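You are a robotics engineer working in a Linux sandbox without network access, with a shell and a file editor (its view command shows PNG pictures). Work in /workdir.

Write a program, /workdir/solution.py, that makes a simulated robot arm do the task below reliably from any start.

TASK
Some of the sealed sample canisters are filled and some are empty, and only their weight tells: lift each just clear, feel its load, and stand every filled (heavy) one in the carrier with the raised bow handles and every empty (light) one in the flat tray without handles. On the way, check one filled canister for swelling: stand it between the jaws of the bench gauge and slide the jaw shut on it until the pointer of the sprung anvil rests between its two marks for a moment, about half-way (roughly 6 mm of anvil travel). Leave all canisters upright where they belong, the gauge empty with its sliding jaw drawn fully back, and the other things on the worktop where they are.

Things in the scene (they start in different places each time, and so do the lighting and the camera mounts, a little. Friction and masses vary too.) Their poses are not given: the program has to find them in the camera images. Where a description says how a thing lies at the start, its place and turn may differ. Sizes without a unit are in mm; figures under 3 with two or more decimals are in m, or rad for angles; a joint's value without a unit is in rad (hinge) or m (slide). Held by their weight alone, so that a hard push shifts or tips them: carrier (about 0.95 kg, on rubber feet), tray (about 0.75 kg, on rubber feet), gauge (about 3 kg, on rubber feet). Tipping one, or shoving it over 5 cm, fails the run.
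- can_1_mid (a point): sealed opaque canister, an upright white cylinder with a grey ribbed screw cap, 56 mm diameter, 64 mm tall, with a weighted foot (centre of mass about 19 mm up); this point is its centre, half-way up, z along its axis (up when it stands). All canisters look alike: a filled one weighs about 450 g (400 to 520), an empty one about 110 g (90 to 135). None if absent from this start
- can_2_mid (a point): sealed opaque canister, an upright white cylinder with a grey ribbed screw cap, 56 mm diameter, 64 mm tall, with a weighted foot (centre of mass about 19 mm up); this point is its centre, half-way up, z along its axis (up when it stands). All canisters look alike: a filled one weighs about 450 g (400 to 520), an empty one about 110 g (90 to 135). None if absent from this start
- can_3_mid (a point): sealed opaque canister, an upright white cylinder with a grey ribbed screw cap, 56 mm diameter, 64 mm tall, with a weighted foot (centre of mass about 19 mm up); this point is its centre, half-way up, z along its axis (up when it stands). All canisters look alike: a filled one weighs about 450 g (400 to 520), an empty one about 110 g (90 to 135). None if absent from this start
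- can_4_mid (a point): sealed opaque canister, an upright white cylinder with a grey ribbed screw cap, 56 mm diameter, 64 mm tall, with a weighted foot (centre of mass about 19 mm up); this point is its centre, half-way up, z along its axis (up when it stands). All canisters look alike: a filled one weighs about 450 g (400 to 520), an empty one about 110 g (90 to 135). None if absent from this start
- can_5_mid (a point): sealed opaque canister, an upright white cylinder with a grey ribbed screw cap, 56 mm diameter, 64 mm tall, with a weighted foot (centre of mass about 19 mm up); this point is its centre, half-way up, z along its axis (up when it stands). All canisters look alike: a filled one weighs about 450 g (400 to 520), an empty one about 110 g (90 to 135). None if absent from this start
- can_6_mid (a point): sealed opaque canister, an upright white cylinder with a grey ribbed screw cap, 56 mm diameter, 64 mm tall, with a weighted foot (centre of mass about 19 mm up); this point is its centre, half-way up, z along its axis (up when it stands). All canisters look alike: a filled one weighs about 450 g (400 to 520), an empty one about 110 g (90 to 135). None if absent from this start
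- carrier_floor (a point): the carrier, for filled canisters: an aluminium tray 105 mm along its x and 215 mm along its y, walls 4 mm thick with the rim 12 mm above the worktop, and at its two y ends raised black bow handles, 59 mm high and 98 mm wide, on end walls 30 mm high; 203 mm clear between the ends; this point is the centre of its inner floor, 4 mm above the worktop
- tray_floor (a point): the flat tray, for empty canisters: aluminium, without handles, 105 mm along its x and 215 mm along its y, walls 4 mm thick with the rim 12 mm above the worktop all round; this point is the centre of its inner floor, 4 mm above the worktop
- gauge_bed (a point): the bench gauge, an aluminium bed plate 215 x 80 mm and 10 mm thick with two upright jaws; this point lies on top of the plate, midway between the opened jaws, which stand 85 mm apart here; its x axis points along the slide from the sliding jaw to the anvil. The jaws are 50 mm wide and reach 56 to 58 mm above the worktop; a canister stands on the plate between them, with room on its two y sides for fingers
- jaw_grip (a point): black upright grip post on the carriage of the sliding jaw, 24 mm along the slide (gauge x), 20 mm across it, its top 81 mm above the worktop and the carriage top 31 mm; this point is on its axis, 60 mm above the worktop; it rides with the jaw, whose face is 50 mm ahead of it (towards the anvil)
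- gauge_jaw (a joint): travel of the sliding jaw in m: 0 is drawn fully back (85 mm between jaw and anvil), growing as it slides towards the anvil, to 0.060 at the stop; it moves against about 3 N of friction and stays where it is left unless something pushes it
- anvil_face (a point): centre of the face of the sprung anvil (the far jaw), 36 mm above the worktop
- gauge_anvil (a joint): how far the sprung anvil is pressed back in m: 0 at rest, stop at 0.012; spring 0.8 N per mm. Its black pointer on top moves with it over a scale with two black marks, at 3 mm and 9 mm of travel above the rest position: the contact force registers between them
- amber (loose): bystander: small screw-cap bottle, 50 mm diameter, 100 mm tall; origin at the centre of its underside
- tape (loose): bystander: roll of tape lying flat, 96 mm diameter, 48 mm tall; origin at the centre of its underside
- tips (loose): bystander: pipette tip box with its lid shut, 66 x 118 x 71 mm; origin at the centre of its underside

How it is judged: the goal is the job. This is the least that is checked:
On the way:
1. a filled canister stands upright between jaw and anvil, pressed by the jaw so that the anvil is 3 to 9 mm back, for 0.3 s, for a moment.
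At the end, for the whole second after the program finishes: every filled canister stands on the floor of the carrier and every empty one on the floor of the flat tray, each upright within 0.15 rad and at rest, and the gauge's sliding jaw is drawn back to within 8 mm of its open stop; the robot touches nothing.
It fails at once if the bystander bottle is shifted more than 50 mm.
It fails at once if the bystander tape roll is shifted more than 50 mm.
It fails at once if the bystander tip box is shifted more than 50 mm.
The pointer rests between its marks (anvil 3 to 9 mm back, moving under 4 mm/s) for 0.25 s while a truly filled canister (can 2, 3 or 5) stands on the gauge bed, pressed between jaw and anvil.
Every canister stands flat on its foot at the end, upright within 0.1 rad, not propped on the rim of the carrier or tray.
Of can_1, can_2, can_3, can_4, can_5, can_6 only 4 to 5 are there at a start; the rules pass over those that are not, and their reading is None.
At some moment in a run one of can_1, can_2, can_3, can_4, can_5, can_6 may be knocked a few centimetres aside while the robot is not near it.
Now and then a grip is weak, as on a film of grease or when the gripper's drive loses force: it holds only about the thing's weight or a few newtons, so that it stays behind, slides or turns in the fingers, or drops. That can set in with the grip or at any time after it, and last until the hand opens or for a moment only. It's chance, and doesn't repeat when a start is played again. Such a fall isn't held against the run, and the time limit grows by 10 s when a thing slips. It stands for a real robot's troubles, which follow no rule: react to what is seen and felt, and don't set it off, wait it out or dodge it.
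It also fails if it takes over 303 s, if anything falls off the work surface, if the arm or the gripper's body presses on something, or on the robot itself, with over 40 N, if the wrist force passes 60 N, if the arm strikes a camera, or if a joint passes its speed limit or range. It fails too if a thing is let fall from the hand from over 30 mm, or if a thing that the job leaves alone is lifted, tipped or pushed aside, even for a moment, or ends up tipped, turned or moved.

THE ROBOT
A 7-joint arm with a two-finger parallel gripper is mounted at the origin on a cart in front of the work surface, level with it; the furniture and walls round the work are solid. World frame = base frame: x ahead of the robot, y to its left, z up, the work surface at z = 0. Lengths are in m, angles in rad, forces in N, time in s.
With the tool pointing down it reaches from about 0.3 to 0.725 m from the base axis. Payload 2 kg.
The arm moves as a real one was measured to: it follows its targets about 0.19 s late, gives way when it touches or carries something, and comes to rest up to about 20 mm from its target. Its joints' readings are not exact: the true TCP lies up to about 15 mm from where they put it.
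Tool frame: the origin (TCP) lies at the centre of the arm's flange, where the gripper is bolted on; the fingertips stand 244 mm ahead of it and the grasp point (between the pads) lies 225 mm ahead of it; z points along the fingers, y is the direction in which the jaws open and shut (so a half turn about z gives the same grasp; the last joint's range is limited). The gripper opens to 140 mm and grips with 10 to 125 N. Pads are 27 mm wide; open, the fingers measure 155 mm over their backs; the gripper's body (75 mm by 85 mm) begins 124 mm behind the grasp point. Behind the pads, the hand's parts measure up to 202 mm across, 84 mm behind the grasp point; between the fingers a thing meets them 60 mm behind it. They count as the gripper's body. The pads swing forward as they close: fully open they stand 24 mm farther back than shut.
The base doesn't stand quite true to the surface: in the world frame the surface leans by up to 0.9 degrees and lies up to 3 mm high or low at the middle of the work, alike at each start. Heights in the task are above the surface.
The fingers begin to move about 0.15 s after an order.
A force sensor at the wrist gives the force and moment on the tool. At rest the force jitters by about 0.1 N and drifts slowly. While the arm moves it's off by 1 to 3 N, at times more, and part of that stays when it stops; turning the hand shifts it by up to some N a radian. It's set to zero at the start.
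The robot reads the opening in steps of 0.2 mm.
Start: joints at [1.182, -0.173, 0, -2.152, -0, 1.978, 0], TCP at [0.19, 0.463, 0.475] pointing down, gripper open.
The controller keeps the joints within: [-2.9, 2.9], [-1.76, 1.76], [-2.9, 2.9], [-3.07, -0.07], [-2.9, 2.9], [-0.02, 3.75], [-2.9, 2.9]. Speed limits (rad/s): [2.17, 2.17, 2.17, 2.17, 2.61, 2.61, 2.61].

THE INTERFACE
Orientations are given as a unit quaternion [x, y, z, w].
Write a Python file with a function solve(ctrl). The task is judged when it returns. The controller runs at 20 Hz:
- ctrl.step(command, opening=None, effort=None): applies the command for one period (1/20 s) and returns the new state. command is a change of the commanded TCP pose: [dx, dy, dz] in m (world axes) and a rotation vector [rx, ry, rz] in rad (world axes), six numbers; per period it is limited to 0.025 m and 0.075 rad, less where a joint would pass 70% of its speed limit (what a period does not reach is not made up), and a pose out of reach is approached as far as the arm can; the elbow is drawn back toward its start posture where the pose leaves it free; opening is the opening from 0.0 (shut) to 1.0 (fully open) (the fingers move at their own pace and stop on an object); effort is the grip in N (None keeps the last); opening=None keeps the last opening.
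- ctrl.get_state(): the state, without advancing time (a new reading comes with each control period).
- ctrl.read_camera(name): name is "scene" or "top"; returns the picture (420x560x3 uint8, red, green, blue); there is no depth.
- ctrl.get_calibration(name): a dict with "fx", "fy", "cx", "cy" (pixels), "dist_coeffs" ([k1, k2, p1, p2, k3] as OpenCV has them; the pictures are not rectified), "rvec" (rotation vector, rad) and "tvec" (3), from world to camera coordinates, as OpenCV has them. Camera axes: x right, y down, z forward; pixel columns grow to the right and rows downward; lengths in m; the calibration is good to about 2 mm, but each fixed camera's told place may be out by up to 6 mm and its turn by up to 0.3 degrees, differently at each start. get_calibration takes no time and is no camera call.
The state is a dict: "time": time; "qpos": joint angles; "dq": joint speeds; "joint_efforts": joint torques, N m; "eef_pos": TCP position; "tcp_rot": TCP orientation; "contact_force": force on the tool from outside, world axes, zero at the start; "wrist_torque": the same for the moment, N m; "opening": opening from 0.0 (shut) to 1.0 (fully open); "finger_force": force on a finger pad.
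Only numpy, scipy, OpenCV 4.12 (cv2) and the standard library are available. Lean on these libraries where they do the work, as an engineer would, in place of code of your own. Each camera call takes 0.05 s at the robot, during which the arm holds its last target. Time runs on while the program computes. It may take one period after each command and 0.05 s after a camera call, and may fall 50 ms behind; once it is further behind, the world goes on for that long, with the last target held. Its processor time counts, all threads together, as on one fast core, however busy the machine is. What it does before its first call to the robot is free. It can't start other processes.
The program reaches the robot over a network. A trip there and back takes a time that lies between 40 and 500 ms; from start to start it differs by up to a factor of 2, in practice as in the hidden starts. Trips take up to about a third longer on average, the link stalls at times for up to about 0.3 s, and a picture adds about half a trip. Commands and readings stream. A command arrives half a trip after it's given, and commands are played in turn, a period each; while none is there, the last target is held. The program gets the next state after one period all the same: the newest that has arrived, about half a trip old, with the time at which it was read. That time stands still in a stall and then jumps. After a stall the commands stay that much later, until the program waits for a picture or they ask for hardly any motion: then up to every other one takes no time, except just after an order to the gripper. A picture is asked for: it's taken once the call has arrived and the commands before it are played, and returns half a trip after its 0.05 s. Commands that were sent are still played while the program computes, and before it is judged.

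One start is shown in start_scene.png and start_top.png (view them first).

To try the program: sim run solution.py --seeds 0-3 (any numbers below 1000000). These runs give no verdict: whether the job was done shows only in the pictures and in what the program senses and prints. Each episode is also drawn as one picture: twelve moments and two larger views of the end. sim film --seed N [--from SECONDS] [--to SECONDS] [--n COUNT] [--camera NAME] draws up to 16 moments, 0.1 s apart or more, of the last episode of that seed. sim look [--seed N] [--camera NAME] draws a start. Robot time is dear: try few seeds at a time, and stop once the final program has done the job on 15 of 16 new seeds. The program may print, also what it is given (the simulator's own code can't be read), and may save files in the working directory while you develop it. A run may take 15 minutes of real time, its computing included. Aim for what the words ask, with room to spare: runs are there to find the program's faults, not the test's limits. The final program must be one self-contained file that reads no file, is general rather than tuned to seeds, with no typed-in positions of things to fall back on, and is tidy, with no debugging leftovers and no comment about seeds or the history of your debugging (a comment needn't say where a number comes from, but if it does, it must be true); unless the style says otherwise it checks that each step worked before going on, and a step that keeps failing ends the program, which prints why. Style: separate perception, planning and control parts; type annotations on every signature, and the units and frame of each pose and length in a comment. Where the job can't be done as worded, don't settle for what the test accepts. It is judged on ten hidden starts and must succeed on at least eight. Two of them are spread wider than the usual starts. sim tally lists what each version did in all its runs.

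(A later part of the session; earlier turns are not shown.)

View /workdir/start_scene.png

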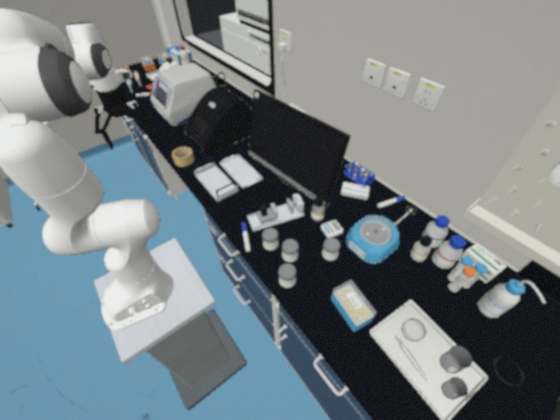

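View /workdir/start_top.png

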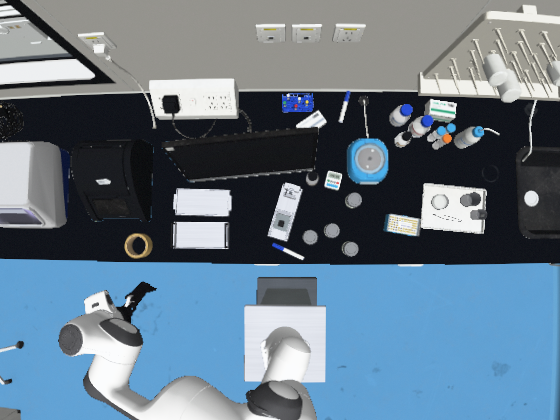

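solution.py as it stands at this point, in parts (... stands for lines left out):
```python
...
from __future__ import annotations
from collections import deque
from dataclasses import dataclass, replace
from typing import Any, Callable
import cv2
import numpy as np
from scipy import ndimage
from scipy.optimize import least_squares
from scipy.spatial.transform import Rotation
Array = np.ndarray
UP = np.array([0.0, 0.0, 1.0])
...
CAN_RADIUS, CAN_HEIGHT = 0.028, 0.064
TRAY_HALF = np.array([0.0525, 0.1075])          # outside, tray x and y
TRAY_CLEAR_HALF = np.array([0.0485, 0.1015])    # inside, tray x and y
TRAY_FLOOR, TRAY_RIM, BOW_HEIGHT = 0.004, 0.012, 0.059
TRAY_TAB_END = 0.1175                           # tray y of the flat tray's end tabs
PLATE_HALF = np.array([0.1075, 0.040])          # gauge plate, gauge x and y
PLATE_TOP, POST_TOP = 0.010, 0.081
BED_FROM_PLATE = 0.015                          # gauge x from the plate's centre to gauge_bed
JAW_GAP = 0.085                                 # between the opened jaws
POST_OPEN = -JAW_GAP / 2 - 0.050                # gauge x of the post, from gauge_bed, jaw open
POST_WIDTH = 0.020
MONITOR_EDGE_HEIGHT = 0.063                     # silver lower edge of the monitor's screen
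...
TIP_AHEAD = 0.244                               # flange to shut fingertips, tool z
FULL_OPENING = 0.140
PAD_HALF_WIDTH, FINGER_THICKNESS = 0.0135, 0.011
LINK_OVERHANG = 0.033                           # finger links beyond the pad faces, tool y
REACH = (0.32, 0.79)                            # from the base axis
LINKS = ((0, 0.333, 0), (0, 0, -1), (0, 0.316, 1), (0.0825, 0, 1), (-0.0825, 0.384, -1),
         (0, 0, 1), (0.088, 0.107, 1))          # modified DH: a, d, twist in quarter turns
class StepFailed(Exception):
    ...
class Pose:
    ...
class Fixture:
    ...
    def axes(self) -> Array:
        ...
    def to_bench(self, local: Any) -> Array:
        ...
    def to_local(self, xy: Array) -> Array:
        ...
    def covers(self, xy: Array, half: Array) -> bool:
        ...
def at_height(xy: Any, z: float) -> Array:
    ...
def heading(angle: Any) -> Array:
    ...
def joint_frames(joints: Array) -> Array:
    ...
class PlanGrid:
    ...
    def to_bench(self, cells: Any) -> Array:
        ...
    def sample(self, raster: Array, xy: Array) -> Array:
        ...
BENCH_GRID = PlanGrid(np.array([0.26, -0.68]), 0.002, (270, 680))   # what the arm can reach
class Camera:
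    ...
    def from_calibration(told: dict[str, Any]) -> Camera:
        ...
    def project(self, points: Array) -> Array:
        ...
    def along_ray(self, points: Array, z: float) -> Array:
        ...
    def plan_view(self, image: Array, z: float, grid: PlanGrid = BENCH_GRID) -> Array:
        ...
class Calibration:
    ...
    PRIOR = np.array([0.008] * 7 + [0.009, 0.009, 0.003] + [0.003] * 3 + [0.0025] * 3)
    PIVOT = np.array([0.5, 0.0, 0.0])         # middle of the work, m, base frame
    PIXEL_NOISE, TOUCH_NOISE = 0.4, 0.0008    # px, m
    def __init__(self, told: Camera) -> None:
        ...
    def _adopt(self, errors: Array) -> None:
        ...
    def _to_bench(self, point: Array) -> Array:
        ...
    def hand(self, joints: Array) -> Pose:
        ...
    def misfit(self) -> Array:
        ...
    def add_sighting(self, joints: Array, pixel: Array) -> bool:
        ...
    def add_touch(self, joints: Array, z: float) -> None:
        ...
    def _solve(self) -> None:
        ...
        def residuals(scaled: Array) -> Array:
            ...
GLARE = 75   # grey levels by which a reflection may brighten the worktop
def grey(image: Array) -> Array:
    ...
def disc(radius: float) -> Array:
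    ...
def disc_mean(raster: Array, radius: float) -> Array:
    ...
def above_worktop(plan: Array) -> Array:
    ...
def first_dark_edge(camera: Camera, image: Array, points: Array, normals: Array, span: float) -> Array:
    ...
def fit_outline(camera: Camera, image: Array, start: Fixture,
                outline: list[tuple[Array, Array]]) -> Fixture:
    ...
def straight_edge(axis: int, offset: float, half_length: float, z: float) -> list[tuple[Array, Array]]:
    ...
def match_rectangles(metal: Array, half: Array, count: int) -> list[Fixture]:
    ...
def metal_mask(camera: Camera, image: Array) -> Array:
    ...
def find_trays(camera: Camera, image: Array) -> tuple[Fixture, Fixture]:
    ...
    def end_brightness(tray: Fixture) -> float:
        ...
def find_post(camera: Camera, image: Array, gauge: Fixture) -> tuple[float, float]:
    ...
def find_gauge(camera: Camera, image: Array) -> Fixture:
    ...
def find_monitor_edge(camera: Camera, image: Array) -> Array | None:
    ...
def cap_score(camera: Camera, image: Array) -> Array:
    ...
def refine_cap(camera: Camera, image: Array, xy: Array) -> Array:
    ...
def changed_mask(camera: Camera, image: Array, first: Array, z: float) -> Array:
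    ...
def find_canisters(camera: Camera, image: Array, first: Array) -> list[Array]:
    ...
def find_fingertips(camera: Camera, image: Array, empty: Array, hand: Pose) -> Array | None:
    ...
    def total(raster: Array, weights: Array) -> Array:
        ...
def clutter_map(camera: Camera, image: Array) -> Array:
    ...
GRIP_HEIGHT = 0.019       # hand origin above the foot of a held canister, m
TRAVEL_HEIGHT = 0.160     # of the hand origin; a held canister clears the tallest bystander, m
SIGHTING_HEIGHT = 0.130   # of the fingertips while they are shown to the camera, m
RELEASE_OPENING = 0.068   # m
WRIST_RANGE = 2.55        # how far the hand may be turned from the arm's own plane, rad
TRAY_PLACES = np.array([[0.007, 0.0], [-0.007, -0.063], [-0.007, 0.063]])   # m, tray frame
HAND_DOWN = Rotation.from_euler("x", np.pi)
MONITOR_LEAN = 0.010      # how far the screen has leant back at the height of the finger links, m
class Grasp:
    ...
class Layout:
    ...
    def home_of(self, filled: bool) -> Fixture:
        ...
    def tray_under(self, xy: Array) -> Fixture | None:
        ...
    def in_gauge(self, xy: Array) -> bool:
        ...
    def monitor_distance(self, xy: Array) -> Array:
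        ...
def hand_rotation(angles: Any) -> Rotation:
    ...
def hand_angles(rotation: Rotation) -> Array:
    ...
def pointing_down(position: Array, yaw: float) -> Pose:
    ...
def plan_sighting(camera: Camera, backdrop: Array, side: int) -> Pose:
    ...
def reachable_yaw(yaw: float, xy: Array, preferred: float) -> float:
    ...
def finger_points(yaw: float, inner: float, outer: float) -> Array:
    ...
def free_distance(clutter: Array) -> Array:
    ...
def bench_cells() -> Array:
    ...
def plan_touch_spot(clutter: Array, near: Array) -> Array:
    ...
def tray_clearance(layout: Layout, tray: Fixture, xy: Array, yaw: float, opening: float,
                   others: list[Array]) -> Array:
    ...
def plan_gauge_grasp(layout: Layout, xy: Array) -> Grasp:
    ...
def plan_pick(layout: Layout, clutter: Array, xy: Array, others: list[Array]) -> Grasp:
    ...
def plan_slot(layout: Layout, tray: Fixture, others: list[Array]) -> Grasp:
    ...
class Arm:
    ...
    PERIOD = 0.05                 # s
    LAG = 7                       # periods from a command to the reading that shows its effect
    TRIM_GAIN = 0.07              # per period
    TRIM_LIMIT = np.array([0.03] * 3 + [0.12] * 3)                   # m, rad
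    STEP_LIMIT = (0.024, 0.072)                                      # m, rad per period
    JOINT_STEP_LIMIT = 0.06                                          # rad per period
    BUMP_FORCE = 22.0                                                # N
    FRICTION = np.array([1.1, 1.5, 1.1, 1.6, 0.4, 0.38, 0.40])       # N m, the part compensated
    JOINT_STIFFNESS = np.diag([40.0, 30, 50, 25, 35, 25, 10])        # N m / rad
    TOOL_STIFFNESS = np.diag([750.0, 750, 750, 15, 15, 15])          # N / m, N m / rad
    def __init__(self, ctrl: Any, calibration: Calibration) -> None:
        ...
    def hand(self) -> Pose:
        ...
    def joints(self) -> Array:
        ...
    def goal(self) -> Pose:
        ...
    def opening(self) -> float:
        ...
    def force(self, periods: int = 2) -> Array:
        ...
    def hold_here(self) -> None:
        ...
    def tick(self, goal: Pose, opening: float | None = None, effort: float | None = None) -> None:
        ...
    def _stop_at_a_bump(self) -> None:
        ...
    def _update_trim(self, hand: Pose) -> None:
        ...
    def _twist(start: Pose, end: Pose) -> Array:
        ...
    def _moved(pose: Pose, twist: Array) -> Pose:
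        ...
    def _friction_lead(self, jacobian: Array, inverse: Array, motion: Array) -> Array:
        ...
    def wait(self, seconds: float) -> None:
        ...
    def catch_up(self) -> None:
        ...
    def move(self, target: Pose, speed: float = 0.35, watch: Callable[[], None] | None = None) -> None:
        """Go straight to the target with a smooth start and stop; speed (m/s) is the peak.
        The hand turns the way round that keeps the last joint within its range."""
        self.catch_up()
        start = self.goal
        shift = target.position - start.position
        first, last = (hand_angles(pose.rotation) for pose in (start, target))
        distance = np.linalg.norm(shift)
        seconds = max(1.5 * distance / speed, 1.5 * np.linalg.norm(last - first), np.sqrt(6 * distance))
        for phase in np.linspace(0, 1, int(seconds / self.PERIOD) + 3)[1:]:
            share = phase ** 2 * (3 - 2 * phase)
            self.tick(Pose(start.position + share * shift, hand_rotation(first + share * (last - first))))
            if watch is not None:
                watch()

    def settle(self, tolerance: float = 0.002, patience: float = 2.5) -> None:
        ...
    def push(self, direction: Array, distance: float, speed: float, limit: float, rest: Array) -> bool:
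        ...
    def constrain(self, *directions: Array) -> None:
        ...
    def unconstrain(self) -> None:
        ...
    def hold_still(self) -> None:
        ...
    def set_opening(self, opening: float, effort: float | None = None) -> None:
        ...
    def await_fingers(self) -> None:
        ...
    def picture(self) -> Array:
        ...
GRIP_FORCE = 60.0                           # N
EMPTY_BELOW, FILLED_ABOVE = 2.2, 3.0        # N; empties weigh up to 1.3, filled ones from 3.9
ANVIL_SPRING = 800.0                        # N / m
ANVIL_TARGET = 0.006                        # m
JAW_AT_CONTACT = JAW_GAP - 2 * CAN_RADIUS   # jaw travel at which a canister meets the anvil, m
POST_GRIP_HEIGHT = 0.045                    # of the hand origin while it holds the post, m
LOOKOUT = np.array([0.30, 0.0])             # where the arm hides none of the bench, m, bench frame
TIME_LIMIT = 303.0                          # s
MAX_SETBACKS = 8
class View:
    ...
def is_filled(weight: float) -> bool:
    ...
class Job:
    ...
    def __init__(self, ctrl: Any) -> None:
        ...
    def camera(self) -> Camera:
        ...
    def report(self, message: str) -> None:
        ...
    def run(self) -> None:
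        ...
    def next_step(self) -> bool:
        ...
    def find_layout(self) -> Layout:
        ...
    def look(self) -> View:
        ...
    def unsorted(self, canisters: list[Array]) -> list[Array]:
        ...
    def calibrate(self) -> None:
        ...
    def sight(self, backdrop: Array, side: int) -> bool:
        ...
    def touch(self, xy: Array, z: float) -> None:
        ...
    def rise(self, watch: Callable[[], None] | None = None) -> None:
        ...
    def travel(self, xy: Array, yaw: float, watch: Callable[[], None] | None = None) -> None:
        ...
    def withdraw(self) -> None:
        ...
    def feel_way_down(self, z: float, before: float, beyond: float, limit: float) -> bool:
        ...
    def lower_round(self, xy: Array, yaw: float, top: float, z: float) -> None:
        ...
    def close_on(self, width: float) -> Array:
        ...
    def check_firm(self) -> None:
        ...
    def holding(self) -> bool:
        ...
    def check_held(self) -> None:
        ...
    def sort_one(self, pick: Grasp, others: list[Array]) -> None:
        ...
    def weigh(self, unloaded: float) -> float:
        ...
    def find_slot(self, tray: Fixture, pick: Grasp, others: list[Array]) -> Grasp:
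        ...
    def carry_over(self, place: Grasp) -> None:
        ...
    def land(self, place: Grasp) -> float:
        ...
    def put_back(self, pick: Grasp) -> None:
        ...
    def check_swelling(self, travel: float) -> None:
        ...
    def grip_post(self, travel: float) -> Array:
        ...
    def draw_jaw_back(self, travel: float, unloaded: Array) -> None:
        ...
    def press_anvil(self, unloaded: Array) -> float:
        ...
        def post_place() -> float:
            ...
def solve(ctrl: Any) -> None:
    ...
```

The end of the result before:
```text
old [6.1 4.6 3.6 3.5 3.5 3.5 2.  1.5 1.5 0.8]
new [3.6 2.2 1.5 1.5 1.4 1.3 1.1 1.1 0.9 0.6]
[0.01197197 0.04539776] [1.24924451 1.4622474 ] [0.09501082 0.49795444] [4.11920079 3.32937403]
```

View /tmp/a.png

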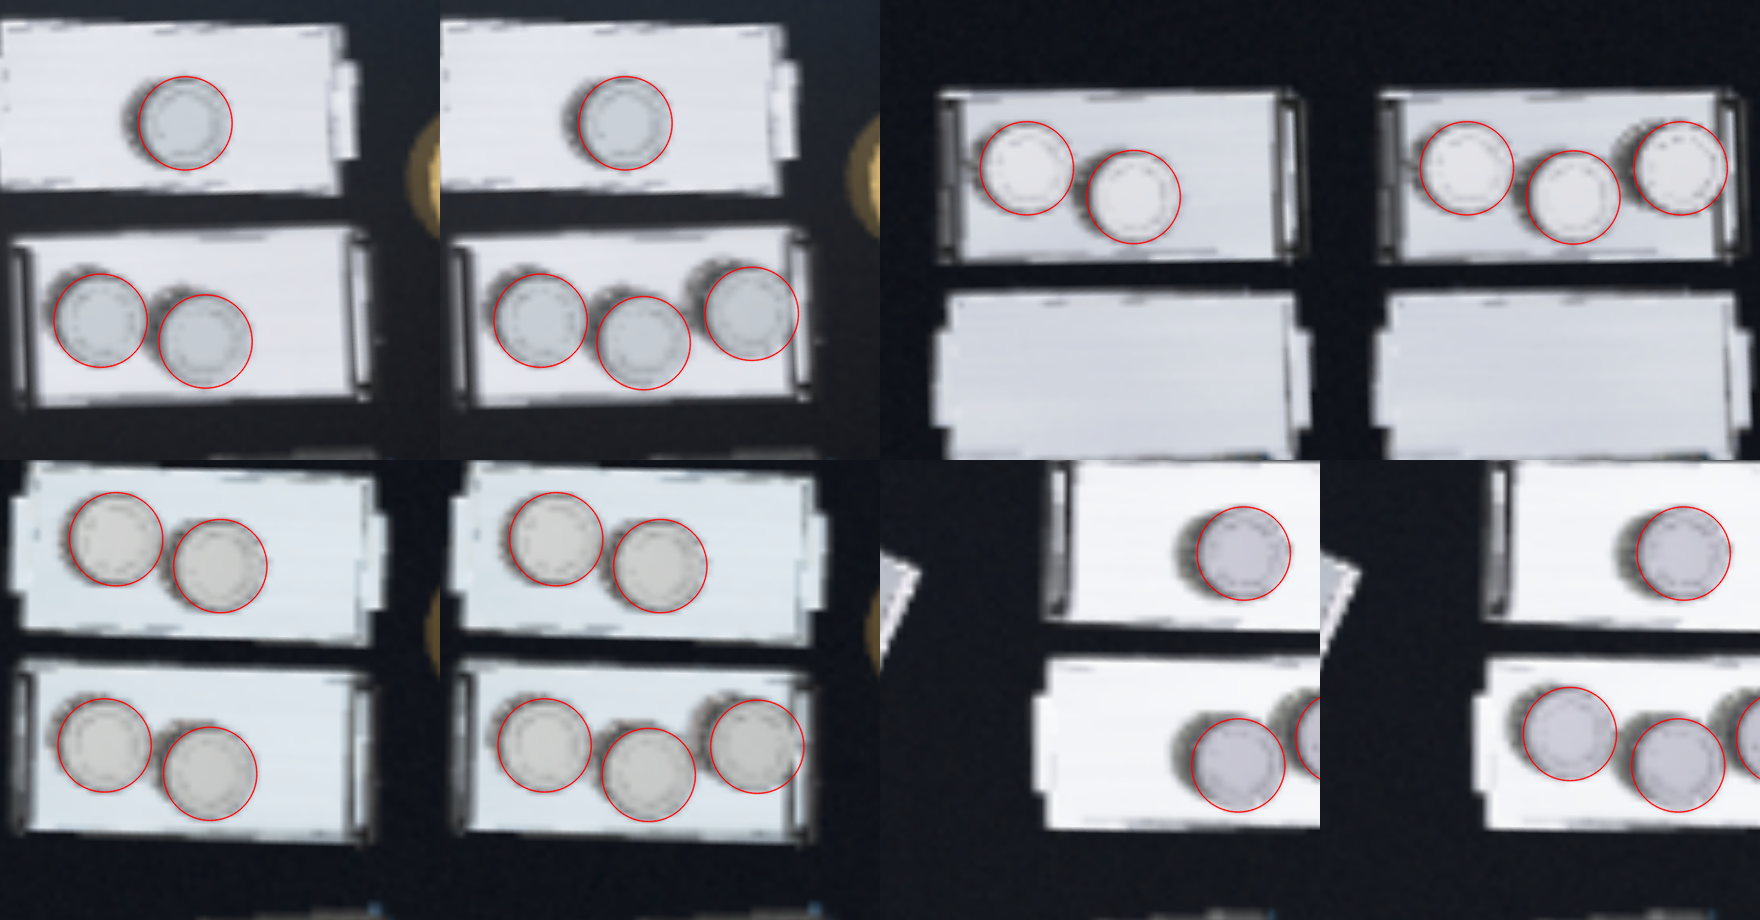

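```bash
cd /workdir; python3 - <<'E'
from solution import *
m=np.array([[.678,-.104],[.631,.372]])
for y in(.22,.3,.38):
  for x in(.58,.595,.61):
    c=Fixture(np.array([x,y]),0.);t=Fixture(np.array([x-.125,y]),0.);out=[]
    for lay,f in((Layout(c,t,t,m),c),(Layout(t,c,t,m),c)):
        o=[];r=[]
        for k in range(3): p=plan_slot(lay,f,o);o.append(p.xy);r.append((round(p.clearance*1e3),round(p.yaw,1),np.round(f.to_local(p.xy)*1e3).astype(int).tolist()))
        out.append(r)
    print(x,y,out)
E
sed -n '/^# The job/,$p' solution.py
```

```text
0.58 0.22 [[(12, -1.6, [-4, 0]), (8, -1.6, [-12, 64]), (8, -1.6, [-12, -64])], [(12, -1.6, [-4, 0]), (8, -1.6, [-12, 64]), (8, -1.6, [-12, -64])]]
0.595 0.22 [[(10, -1.9, [-10, -62]), (9, 0.5, [12, 0]), (4, -1.9, [-16, 62])], [(10, -1.9, [-10, -62]), (12, 0.7, [-8, 62]), (6, -1.6, [-14, 0])]]
0.61 0.22 [[(10, 0.3, [6, 0]), (5, -2.1, [-16, -62]), (-3, 0.9, [-14, 64])], [(10, 0.3, [6, 0]), (10, 0.7, [-8, -64]), (5, -0.5, [-16, 62])]]
0.58 0.3 [[(12, -1.6, [-8, -62]), (10, 0.7, [8, 2]), (7, -1.9, [-12, 62])], [(12, -1.6, [-8, -62]), (12, 0.9, [-8, 62]), (6, -1.6, [-14, 0])]]
0.595 0.3 [[(11, 0.5, [2, 0]), (7, -1.9, [-14, -62]), (0, 1.0, [-16, 62])], [(11, 0.5, [2, 0]), (9, 0.9, [-10, -64]), (5, -0.7, [-16, 62])]]
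0.61 0.3 [[(13, 0.2, [6, 0]), (2, 0.9, [-16, -60]), (-2, -0.5, [-16, 58])], [(13, 0.2, [6, 0]), (7, 0.7, [-12, -64]), (4, -0.3, [-16, 68])]]
0.58 0.38 [[(14, 0.5, [6, 0]), (9, -1.9, [-10, -64]), (4, 1.2, [-16, 62])], [(14, 0.5, [6, 0]), (10, -1.9, [-10, -64]), (8, -0.7, [-12, 62])]]
0.595 0.38 [[(11, 0.3, [4, 0]), (5, 1.0, [-16, -62]), (-3, 0.9, [-16, 64])], [(11, 0.3, [4, 0]), (10, 0.7, [-10, -64]), (5, -0.5, [-16, 62])]]
0.61 0.38 [[(12, 0.2, [0, 0]), (2, 0.7, [-16, -56]), (-5, -0.3, [-16, 60])], [(12, 0.2, [0, 0]), (4, 0.5, [-16, -64]), (-3, -0.3, [-16, 64])]]
# The job
# ======================================================================================

GRIP_FORCE = 60.0                           # N
EMPTY_BELOW, FILLED_ABOVE = 2.2, 3.0        # N; empties weigh up to 1.3, filled ones from 3.9
ANVIL_SPRING = 800.0                        # N / m
ANVIL_TARGET = 0.006                        # m
JAW_AT_CONTACT = JAW_GAP - 2 * CAN_RADIUS   # jaw travel at which a canister meets the anvil, m
POST_GRIP_HEIGHT = 0.045                    # of the hand origin while it holds the post, m
LOOKOUT = np.array([0.30, 0.0])             # where the arm hides none of the bench, m, bench frame
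TIME_LIMIT = 303.0                          # s
MAX_SETBACKS = 8


@dataclass(frozen=True)
class View:
    """What one look at the bench showed."""
    canisters: list[Array]   # xy, m, bench frame
    clutter: Array           # bench-grid mask
    jaw_travel: float        # m


def is_filled(weight: float) -> bool:
    """Whether a load (N) is that of a filled canister; fails if it fits neither kind."""
    if EMPTY_BELOW < weight < FILLED_ABOVE:
        raise StepFailed(f"a load of {weight:.1f} N fits neither a filled nor an empty canister")
    return weight >= FILLED_ABOVE


class Job:
    """Calibrates, then repeats: look, take a canister, weigh it and put it where it belongs."""

    def __init__(self, ctrl: Any) -> None:
        self.calibration = Calibration(Camera.from_calibration(ctrl.get_calibration("top")))
        self.arm = Arm(ctrl, self.calibration)
        self.first = (self.arm.picture() + self.arm.picture()) / 2   # the bench as it was found
        self.layout = self.find_layout()
        self.count = len(find_canisters(self.camera, self.first, self.first))
        self.sorted: list[Array] = []   # where canisters were stood for good; xy, m, bench frame
        self.gauged = False             # a filled canister has been checked
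        self.gauge_loaded = False       # a filled canister has been stood in the gauge

    @property
    def camera(self) -> Camera:
        return self.calibration.camera

    def report(self, message: str) -> None:
        print(f"{self.arm.state['time']:6.1f} s  {message}")

    def run(self) -> None:
        self.calibrate()
        setbacks = 0
        while True:
            try:
                if self.next_step():
                    return
            except StepFailed as failure:
                setbacks += 1
                self.report(f"setback: {failure}")
                self.withdraw()
                if setbacks == MAX_SETBACKS:
                    raise

    def next_step(self) -> bool:
        """Look and do the next thing that is due; True if the job is done."""
        view = self.look()
        loose = self.unsorted(view.canisters)
        self.gauge_loaded &= any(self.layout.in_gauge(xy) for xy in loose)
        if self.gauge_loaded and not self.gauged:
            self.check_swelling(view.jaw_travel)
        elif view.jaw_travel > 0.004:
            self.draw_jaw_back(view.jaw_travel, self.grip_post(view.jaw_travel))
            self.withdraw()
        elif loose:
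            picks = [plan_pick(self.layout, view.clutter, xy, [o for o in view.canisters if o is not xy])
                     for xy in loose]
            pick = max(picks, key=lambda grasp: (grasp.floor, grasp.clearance))
            self.sort_one(pick, [xy for xy in view.canisters if xy is not pick.xy])
        elif len(view.canisters) < self.count:
            raise StepFailed("a canister is not to be seen standing anywhere")
        elif not self.gauged:
            raise StepFailed("there was no filled canister to check in the gauge")
        else:
            return True
        return False

    # ---- looking

    def find_layout(self) -> Layout:
        return Layout(*find_trays(self.camera, self.first), find_gauge(self.camera, self.first),
                      find_monitor_edge(self.camera, self.first))

    def look(self) -> View:
        """Draw the hand back, out of the camera's way, and look at the bench."""
        self.travel(LOOKOUT, -np.pi / 2)
        self.arm.wait(0.2)
        image = self.arm.picture()
        return View(find_canisters(self.camera, image, self.first), clutter_map(self.camera, image),
                    find_post(self.camera, image, self.layout.gauge)[0])

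    def unsorted(self, canisters: list[Array]) -> list[Array]:
        """The canisters that do not stand where they were put for good. One that was knocked
        within its tray may lean on the rim, so it is stood afresh if there is time for that."""
        drift = 0.009 if self.arm.state["time"] < TIME_LIMIT - 45 else 0.08
        loose, still_sorted = list(canisters), []
        for place in self.sorted:
            tray = self.layout.tray_under(place)
            near = [xy for xy in loose if np.linalg.norm(xy - place) < drift
                    and tray.covers(xy, TRAY_CLEAR_HALF - CAN_RADIUS + 0.003)]
            if near:
                still_sorted.append(min(near, key=lambda xy: np.linalg.norm(xy - place)))
                loose = [xy for xy in loose if xy is not still_sorted[-1]]
        self.sorted = still_sorted
        return loose

    # ---- calibrating

    def calibrate(self) -> None:
        """Show the fingertips to the camera and touch the bench, across the whole work area."""
        canisters = sorted(find_canisters(self.camera, self.first, self.first), key=lambda xy: xy[1])
        if not canisters:
            raise StepFailed("no canister is to be seen")
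        self.arm.set_opening(0.0, 20.0)
        near, far = sorted((self.layout.carrier, self.layout.tray), key=lambda tray: tray.centre[0])
        self.sight(at_height(near.to_bench([0, 0.03]), TRAY_FLOOR), 1)
        self.sight(at_height(far.to_bench([-0.015, -0.04]), TRAY_FLOOR), 1)
        self.touch(near.centre, TRAY_FLOOR)
        self.sight(at_height(self.layout.gauge.to_bench([0.015, 0]), PLATE_TOP), 1)
        for candidates in (canisters[:-3:-1], canisters[:2]):   # at each end of the group
            for xy in candidates:
                if self.sight(at_height(xy, CAN_HEIGHT), -1):
                    break
        if len(self.calibration.sightings) < 3:
            raise StepFailed("the fingertips are not seen well enough to calibrate")
        self.touch(plan_touch_spot(clutter_map(self.camera, self.first), np.mean(canisters, axis=0)), 0.0)
        self.layout = self.find_layout()
        self.report(f"calibrated; {self.count} canisters")

    def sight(self, backdrop: Array, side: int) -> bool:
        """Show the shut fingertips to the camera against a bright spot (m, bench frame).
        Returns whether they were found."""
        self.arm.move(plan_sighting(self.camera, backdrop, side))
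        self.arm.settle(0.004)
        image = self.arm.picture()
        self.arm.wait(0.05)
        pixel = find_fingertips(self.camera, image, self.first, self.arm.hand)
        found = pixel is not None and self.calibration.add_sighting(self.arm.joints, pixel)
        self.arm.hold_here()
        return found

    def touch(self, xy: Array, z: float) -> None:
        """Touch a surface of known height z with the shut fingertips; m, bench frame. A touch that
        comes far too high has met a stray canister and is not used."""
        self.travel(xy, -np.pi / 2)
        self.arm.move(pointing_down(at_height(xy, CAN_HEIGHT + 0.02), -np.pi / 2), 0.2)
        self.arm.settle(0.004)
        if not self.feel_way_down(z, 0.022, 0.03, 2.5):
            raise StepFailed("the fingertips do not find the bench")
        self.arm.wait(0.15)
        if self.arm.hand.position[2] < z + 0.03:
            self.calibration.add_touch(self.arm.joints, z)
        self.arm.hold_here()
        self.rise()

    # ---- moving about

    def rise(self, watch: Callable[[], None] | None = None) -> None:
        """Go straight up to the travel height."""
        self.arm.unconstrain()
        goal = self.arm.goal
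        self.arm.move(Pose(at_height(goal.position[:2], TRAVEL_HEIGHT), goal.rotation), 0.13, watch)

    def travel(self, xy: Array, yaw: float, watch: Callable[[], None] | None = None) -> None:
        """Go to xy (m, bench frame) at the travel height, pointing down."""
        self.arm.move(pointing_down(at_height(xy, TRAVEL_HEIGHT), yaw), watch=watch)

    def withdraw(self) -> None:
        """Let go and rise."""
        self.arm.set_opening(max(self.arm.opening + 0.012, 0.045))
        self.arm.await_fingers()
        self.rise()

    def feel_way_down(self, z: float, before: float, beyond: float, limit: float) -> bool:
        """Lower the hand until the force rises by the limit (N), which is expected at height z:
        slowly from some way before it to some way beyond (m). Returns whether it touched."""
        arm = self.arm
        if arm.push(-UP, max(arm.goal.position[2] - z - before, 0), 0.05, limit + 1, arm.force(5)):
            return True
        return arm.push(-UP, before + beyond, 0.02, limit, arm.force(5))

    def lower_round(self, xy: Array, yaw: float, top: float, z: float) -> None:
        """Lower the open fingers round a thing at xy whose top is at a height, until the hand is
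        at height z; m, bench frame."""
        self.travel(xy, yaw)
        self.arm.move(pointing_down(at_height(xy, top + 0.014), yaw), 0.12)
        self.arm.settle(0.003)
        if self.arm.push(-UP, top + 0.014 - z, 0.045, 3.5, self.arm.force(4)):
            raise StepFailed("the fingers met something on their way down")
        self.arm.settle()

    def close_on(self, width: float) -> Array:
        """Grip a thing of the width (m). Returns the force reading just before; N, bench axes."""
        self.arm.set_opening(0.0, GRIP_FORCE)
        self.arm.wait(0.1)
        unloaded = self.arm.force(7)
        self.arm.hold_still()
        self.arm.await_fingers()
        if abs(self.arm.opening - width) > 0.004:
            raise StepFailed(f"the fingers closed to {self.arm.opening * 1000:.0f} mm, not {width * 1000:.0f} mm")
        self.check_firm()
        return unloaded

    def check_firm(self) -> None:
        if self.arm.state["finger_force"] < GRIP_FORCE / 2:
            raise StepFailed("the grip is weak")

    # ---- handling canisters

    def holding(self) -> bool:
        return self.arm.opening > 2 * CAN_RADIUS - 0.008

    def check_held(self) -> None:
        if not self.holding():
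            raise StepFailed("the canister has slipped out of the fingers")

    def sort_one(self, pick: Grasp, others: list[Array]) -> None:
        """Take one canister to its tray, or to the gauge if it is the first filled one. The others
        stand at xy (m, bench frame). If a step fails, it is put back where it stood."""
        self.arm.set_opening(pick.opening)
        self.lower_round(pick.xy, pick.yaw, pick.floor + CAN_HEIGHT, pick.floor + GRIP_HEIGHT)
        unloaded = self.close_on(2 * CAN_RADIUS)[2]
        off_centre = (pick.xy - self.arm.hand.position[:2]) @ heading(pick.yaw)   # m, hand x
        try:
            weight = self.weigh(unloaded)
            filled = is_filled(weight)
            for_gauge = filled and not self.gauged
            place = (plan_gauge_grasp(self.layout, self.layout.gauge.centre) if for_gauge
                     else self.find_slot(self.layout.home_of(filled), pick, others))
            aim = replace(place, xy=place.xy - off_centre * heading(place.yaw))
            self.carry_over(aim)
            loaded = self.arm.force(6)[2]
            if self.land(aim) > CAN_HEIGHT - GRIP_HEIGHT - 0.007:
                raise StepFailed("something is in the way of the canister")
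        except StepFailed:
            if self.holding():
                self.put_back(pick)
            raise
        self.arm.set_opening(place.opening)
        self.arm.await_fingers()
        shed = self.arm.force(3)[2] - loaded
        self.rise()
        if is_filled(shed) != filled:
            raise StepFailed("the load shed on letting go does not fit the weighing")
        self.report(f"{weight:.1f} N: stood in the {'gauge' if for_gauge else 'carrier' if filled else 'flat tray'}")
        if for_gauge:
            self.gauge_loaded = True
            self.check_swelling(0.0)
        else:
            self.sorted.append(place.xy)

    def weigh(self, unloaded: float) -> float:
        """Lift the gripped canister just clear and return its weight (N), given the upward force
        reading (N) of the empty hand. A slipping grip carries only part of the weight, so it is
        felt again at the travel height, where the canister cannot be standing on the bench."""
        arm = self.arm
        arm.unconstrain()
        arm.move(Pose(arm.goal.position + 0.02 * UP, arm.goal.rotation), 0.06)
        arm.wait(0.8)
        just_clear = unloaded - arm.force(8)[2]
        self.check_held()
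        self.check_firm()
        self.rise(self.check_held)
        arm.wait(0.6)
        self.check_held()
        aloft = unloaded - arm.force(6)[2]
        if is_filled(just_clear) != is_filled(aloft):
            raise StepFailed("the canister's load changed as it was raised")
        return (just_clear + aloft) / 2

    def find_slot(self, tray: Fixture, pick: Grasp, others: list[Array]) -> Grasp:
        """A free place in a tray for the canister just picked. The tray is looked at afresh,
        unless the arm is over the trays or the gauge and hides it."""
        if pick.floor == 0 and np.linalg.norm(pick.xy - tray.centre) > 0.3:
            fresh = find_canisters(self.camera, self.arm.picture(), self.first)
            others = max(fresh, others, key=lambda seen: sum(tray.covers(xy, TRAY_HALF) for xy in seen))
        slot = plan_slot(self.layout, tray, others)
        if slot.clearance < 0.001 and self.sorted:
            self.sorted.pop(int(np.argmin(np.linalg.norm(self.sorted - slot.xy, axis=1))))
            raise StepFailed("there is no room in the tray until a canister in it is moved")
        return slot

    def carry_over(self, place: Grasp) -> None:
        """Bring the held canister over its place, with its foot just above the other canisters."""
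        self.travel(place.xy, place.yaw, self.check_held)
        hover = at_height(place.xy, place.floor + GRIP_HEIGHT + CAN_HEIGHT + 0.012)
        self.arm.move(pointing_down(hover, place.yaw), 0.12, self.check_held)
        self.arm.settle()
        self.check_held()

    def land(self, place: Grasp) -> float:
        """Lower the held canister until it stands. Returns how much higher than expected (m) it did."""
        expected = place.floor + GRIP_HEIGHT
        touched = self.feel_way_down(expected, 0.012, GRIP_HEIGHT + 0.012, 2.2)
        self.check_held()
        if not touched:
            raise StepFailed("the canister does not land")
        self.arm.hold_still()
        return self.arm.hand.position[2] - expected

    def put_back(self, pick: Grasp) -> None:
        """Stand the held canister where it was taken from."""
        if np.linalg.norm(self.arm.goal.position[:2] - pick.xy) > 0.01:
            self.rise()
            self.carry_over(pick)
        self.land(pick)

    # ---- working the gauge

    def check_swelling(self, travel: float) -> None:
        """Press the canister in the gauge against the anvil and open the jaw again; the jaw starts
        at about the travel (m)."""
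        unloaded = self.grip_post(travel)
        self.draw_jaw_back(travel, unloaded)
        pressed = self.press_anvil(unloaded)
        self.gauged = abs(pressed - ANVIL_TARGET) < 0.0022
        self.report(f"anvil pressed back {pressed * 1000:.1f} mm, by its force")
        self.draw_jaw_back(JAW_AT_CONTACT + ANVIL_TARGET, unloaded)
        if not self.gauged:
            raise StepFailed("the anvil's force does not fit the travel of the jaw")
        self.withdraw()

    def grip_post(self, travel: float) -> Array:
        """Grip the sliding jaw's post, which is at the travel (m), across the slide.
        Returns the force reading of the free hand; N, bench axes."""
        arm, gauge = self.arm, self.layout.gauge
        xy = gauge.to_bench([POST_OPEN + travel, 0])
        arm.set_opening(0.050)
        self.lower_round(xy, reachable_yaw(gauge.yaw, xy, 0), POST_TOP, POST_GRIP_HEIGHT)
        return self.close_on(POST_WIDTH)

    def draw_jaw_back(self, travel: float, unloaded: Array) -> None:
        """Pull the gripped jaw, which is at about the travel (m), back against its stop."""
        arm = self.arm
        ahead = at_height(self.layout.gauge.axes[:, 0], 0)
        if not arm.push(-ahead, travel + 0.05, 0.02, 7.0, unloaded):
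            raise StepFailed("the jaw does not come back to its stop")
        arm.move(Pose(arm.goal.position + 0.012 * ahead, arm.goal.rotation), 0.06)   # eases the pull

    def press_anvil(self, unloaded: Array) -> float:
        """Slide the gripped jaw from its open stop until the anvil should be at its target, and
        rest there. Returns the anvil's travel (m) as told by the rise in force."""
        arm = self.arm
        ahead = at_height(self.layout.gauge.axes[:, 0], 0)

        def post_place() -> float:
            """Along the slide, m; the middle of the pads' contact with the post."""
            hand = arm.hand
            return (hand.position - hand.rotation.apply(UP) * (POST_TOP - POST_GRIP_HEIGHT) / 2) @ ahead

        stop, sliding = post_place(), []
        for _ in range(300):
            arm.catch_up()
            anvil = post_place() - stop - JAW_AT_CONTACT
            force = (unloaded - arm.force(1)) @ ahead
            if -0.008 < anvil < 0:
                sliding.append(force)
            if anvil > ANVIL_TARGET - 0.0004 or force > 15:
                break
            speed = np.clip(1.2 * (ANVIL_TARGET - anvil), 0.005, 0.02)
            arm.tick(Pose(arm.goal.position + ahead * speed * arm.PERIOD, arm.goal.rotation))
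        arm.wait(0.25)
        force, arrived = (unloaded - arm.force(6)) @ ahead, post_place()
        arm.wait(1.0)
        if len(sliding) < 3:
            raise StepFailed("the jaw is blocked before the canister can be at the anvil")
        if abs(post_place() - arrived) > 0.002:
            raise StepFailed("the jaw does not rest against the canister")
        return float(force - np.median(sliding)) / ANVIL_SPRING


def solve(ctrl: Any) -> None:
    """Do the job, or print why it could not be done."""
    cv2.setNumThreads(1)
    try:
        job = Job(ctrl)
        job.run()
        job.report("done")
    except StepFailed as failure:
        print(f"giving up: {failure}")
```

```bash
cd /workdir; python3 - <<'E'
s=open('solution.py').read()
def rep(a,b):
    global s
    assert s.count(a)==1,(s.count(a),a)
    s=s.replace(a,b)
rep('''        slowly from some way before it to some way beyond (m). Returns whether it touched."""
        arm = self.arm
        if arm.push(-UP, max(arm.goal.position[2] - z - before, 0), 0.05, limit + 1, arm.force(5)):
            return True
        return arm.push(-UP, before + beyond, 0.02, limit, arm.force(5))
''','''        slowly from some way before it to some way beyond (m). Returns whether it touched; a force
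        that does not last is no touch."""
        arm = self.arm
        rest = arm.force(5)
        for _ in range(3):
            arm.unconstrain()
            if not (arm.push(-UP, max(arm.goal.position[2] - z - before, 0), 0.05, limit + 1, rest)
                    or arm.push(-UP, max(arm.goal.position[2] - z + beyond, 0), 0.02, limit, rest)):
                return False
            arm.wait(0.3)
            if arm.force(3)[2] - rest[2] > limit / 2:
                return True
        return False
''')
rep('''            raise StepFailed("the fingertips do not find the bench")
        self.arm.wait(0.15)
''','''            raise StepFailed("the fingertips do not find the bench")
''')
rep('''        if slot.clearance < 0.001 and self.sorted:
            self.sorted.pop(int(np.argmin(np.linalg.norm(self.sorted - slot.xy, axis=1))))
''','''        strays = [xy for xy in others if tray.covers(xy, TRAY_HALF)
                  and np.abs(tray.to_local(xy)[1] - TRAY_PLACES[:, 1]).min() > 0.010]
        if slot.clearance < 0.002 and strays:
            self.sorted = [xy for xy in self.sorted if np.linalg.norm(xy - strays[0]) > CAN_RADIUS]
''')
rep('''        else:
            return True
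        return False
''','''        else:
            self.report(f"done: {len(self.sorted)} canisters sorted, jaw at {view.jaw_travel * 1000:.1f} mm")
            return True
        return False
''')
rep('''        job = Job(ctrl)
        job.run()
        job.report("done")
''','''        Job(ctrl).run()
''')
rep('''speed (m/s) is the peak.
        The hand turns the way round that keeps the last joint within its range."""''','''speed (m/s) is the peak.
        The hand's yaw never passes through a half turn, which the last joint could not follow."""''')
rep('''    def check_firm(self) -> None:
''','''    def check_firm(self) -> None:
        """Fail if the pads press with much less than the force ordered."""
''')
rep('''    def holding(self) -> bool:
''','''    def holding(self) -> bool:
        """Whether a canister keeps the gripping fingers apart."""
''')
rep('''    def run(self) -> None:
''','''    def run(self) -> None:
        """Do the job. After a failed step, let go, look again and go on from what is seen."""
''')
open('solution.py','w').write(s)
E
python3 -m py_compile solution.py; awk 'length>120' solution.py; sim run solution.py --seeds 100-107 | tee f1.log
```

```text
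seed 100: ran (197.07 s, 2.7 s of it while the program computed)
  peaks (forces smoothed over 0.04 s; joint_speed as a share of its limit): {'wrist_N': 12.8, 'joint_speed': 0.55}
  printed:
      29.3 s  calibrated; 5 canisters
      65.4 s  4.4 N: stood in the gauge
      78.3 s  anvil pressed back 5.5 mm, by its force
     106.5 s  4.8 N: stood in the carrier
     129.7 s  1.7 N: stood in the flat tray
     150.6 s  4.8 N: stood in the carrier
     171.6 s  1.1 N: stood in the flat tray
     193.6 s  4.9 N: stood in the carrier
     195.5 s  done: 5 canisters sorted, jaw at -1.1 mm
seed 101: ran (184.52 s, 2.35 s of it while the program computed)
  peaks (forces smoothed over 0.04 s; joint_speed as a share of its limit): {'wrist_N': 11.64, 'joint_speed': 0.54}
  printed:
      29.3 s  calibrated; 4 canisters
      63.5 s  5.2 N: stood in the gauge
      75.3 s  anvil pressed back 5.4 mm, by its force
      91.4 s  setback: the grip is weak
     117.2 s  4.7 N: stood in the carrier
     138.4 s  1.4 N: stood in the flat tray
     160.0 s  4.3 N: stood in the carrier
     180.7 s  1.3 N: stood in the flat tray
     182.9 s  done: 4 canisters sorted, jaw at 0.3 mm
seed 102: ran (182.02 s, 2.38 s of it while the program computed)
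  peaks (forces smoothed over 0.04 s; joint_speed as a share of its limit): {'wrist_N': 10.62, 'joint_speed': 0.55}
  printed:
      30.3 s  calibrated; 4 canisters
      64.4 s  0.7 N: stood in the flat tray
      74.3 s  setback: the canister has slipped out of the fingers
      97.8 s  1.2 N: stood in the flat tray
     117.5 s  4.4 N: stood in the gauge
     129.9 s  anvil pressed back 5.9 mm, by its force
     157.5 s  4.5 N: stood in the carrier
     178.7 s  1.6 N: stood in the flat tray
     180.4 s  done: 4 canisters sorted, jaw at -0.6 mm
seed 103: ran (174.19 s, 2.24 s of it while the program computed)
  peaks (forces smoothed over 0.04 s; joint_speed as a share of its limit): {'wrist_N': 11.47, 'joint_speed': 0.52}
  printed:
      30.5 s  calibrated; 4 canisters
      66.9 s  1.2 N: stood in the flat tray
      86.4 s  4.4 N: stood in the gauge
      98.2 s  anvil pressed back 5.8 mm, by its force
     126.8 s  4.2 N: stood in the carrier
     148.1 s  0.9 N: stood in the flat tray
     170.8 s  3.6 N: stood in the carrier
     172.6 s  done: 4 canisters sorted, jaw at -0.5 mm
seed 104: ran (196.25 s, 2.76 s of it while the program computed)
  peaks (forces smoothed over 0.04 s; joint_speed as a share of its limit): {'wrist_N': 12.94, 'joint_speed': 0.52}
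  printed:
      31.1 s  calibrated; 5 canisters
      68.9 s  1.0 N: stood in the flat tray
      88.9 s  5.0 N: stood in the gauge
     100.9 s  anvil pressed back 5.4 mm, by its force
     127.9 s  4.6 N: stood in the carrier
     151.3 s  0.9 N: stood in the flat tray
     171.1 s  4.5 N: stood in the carrier
     192.8 s  1.3 N: stood in the flat tray
     194.5 s  done: 5 canisters sorted, jaw at -0.6 mm
seed 105: ran (187.58 s, 2.36 s of it while the program computed)
  peaks (forces smoothed over 0.04 s; joint_speed as a share of its limit): {'wrist_N': 11.51, 'joint_speed': 0.53}
  printed:
      30.3 s  calibrated; 4 canisters
      65.2 s  5.1 N: stood in the gauge
      78.1 s  anvil pressed back 5.4 mm, by its force
      96.7 s  setback: the canister has slipped out of the fingers
     122.0 s  5.2 N: stood in the carrier
     143.8 s  4.9 N: stood in the carrier
     163.9 s  0.9 N: stood in the flat tray
     184.6 s  1.5 N: stood in the flat tray
     186.0 s  done: 4 canisters sorted, jaw at -0.8 mm
seed 106: ran (177.33 s, 2.22 s of it while the program computed)
  peaks (forces smoothed over 0.04 s; joint_speed as a share of its limit): {'wrist_N': 11.83, 'joint_speed': 0.56}
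  printed:
      31.8 s  calibrated; 4 canisters
      68.7 s  1.3 N: stood in the flat tray
      88.4 s  4.7 N: stood in the gauge
     100.8 s  anvil pressed back 5.5 mm, by its force
     129.8 s  4.8 N: stood in the carrier
     153.8 s  4.7 N: stood in the carrier
     174.1 s  4.5 N: stood in the carrier
     175.7 s  done: 4 canisters sorted, jaw at -0.2 mm
seed 107: ran (171.37 s, 2.18 s of it while the program computed)
  peaks (forces smoothed over 0.04 s; joint_speed as a share of its limit): {'wrist_N': 11.6, 'joint_speed': 0.58}
  printed:
      31.2 s  calibrated; 4 canisters
      65.8 s  4.4 N: stood in the gauge
      77.9 s  anvil pressed back 5.4 mm, by its force
     106.6 s  4.4 N: stood in the carrier
     127.5 s  1.3 N: stood in the flat tray
     148.4 s  1.7 N: stood in the flat tray
     168.3 s  5.3 N: stood in the carrier
     169.7 s  done: 4 canisters sorted, jaw at -0.7 mm
seed 100 drawn, picture: /workdir/pics/film_96_100.png
seed 101 drawn, picture: /workdir/pics/film_96_101.png
seed 102 drawn, picture: /workdir/pics/film_96_102.png
seed 103 drawn, picture: /workdir/pics/film_96_103.png
seed 104 drawn, picture: /workdir/pics/film_96_104.png
seed 105 drawn, picture: /workdir/pics/film_96_105.png
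seed 106 drawn, picture: /workdir/pics/film_96_106.png
seed 107 drawn, picture: /workdir/pics/film_96_107.png
8 run
```

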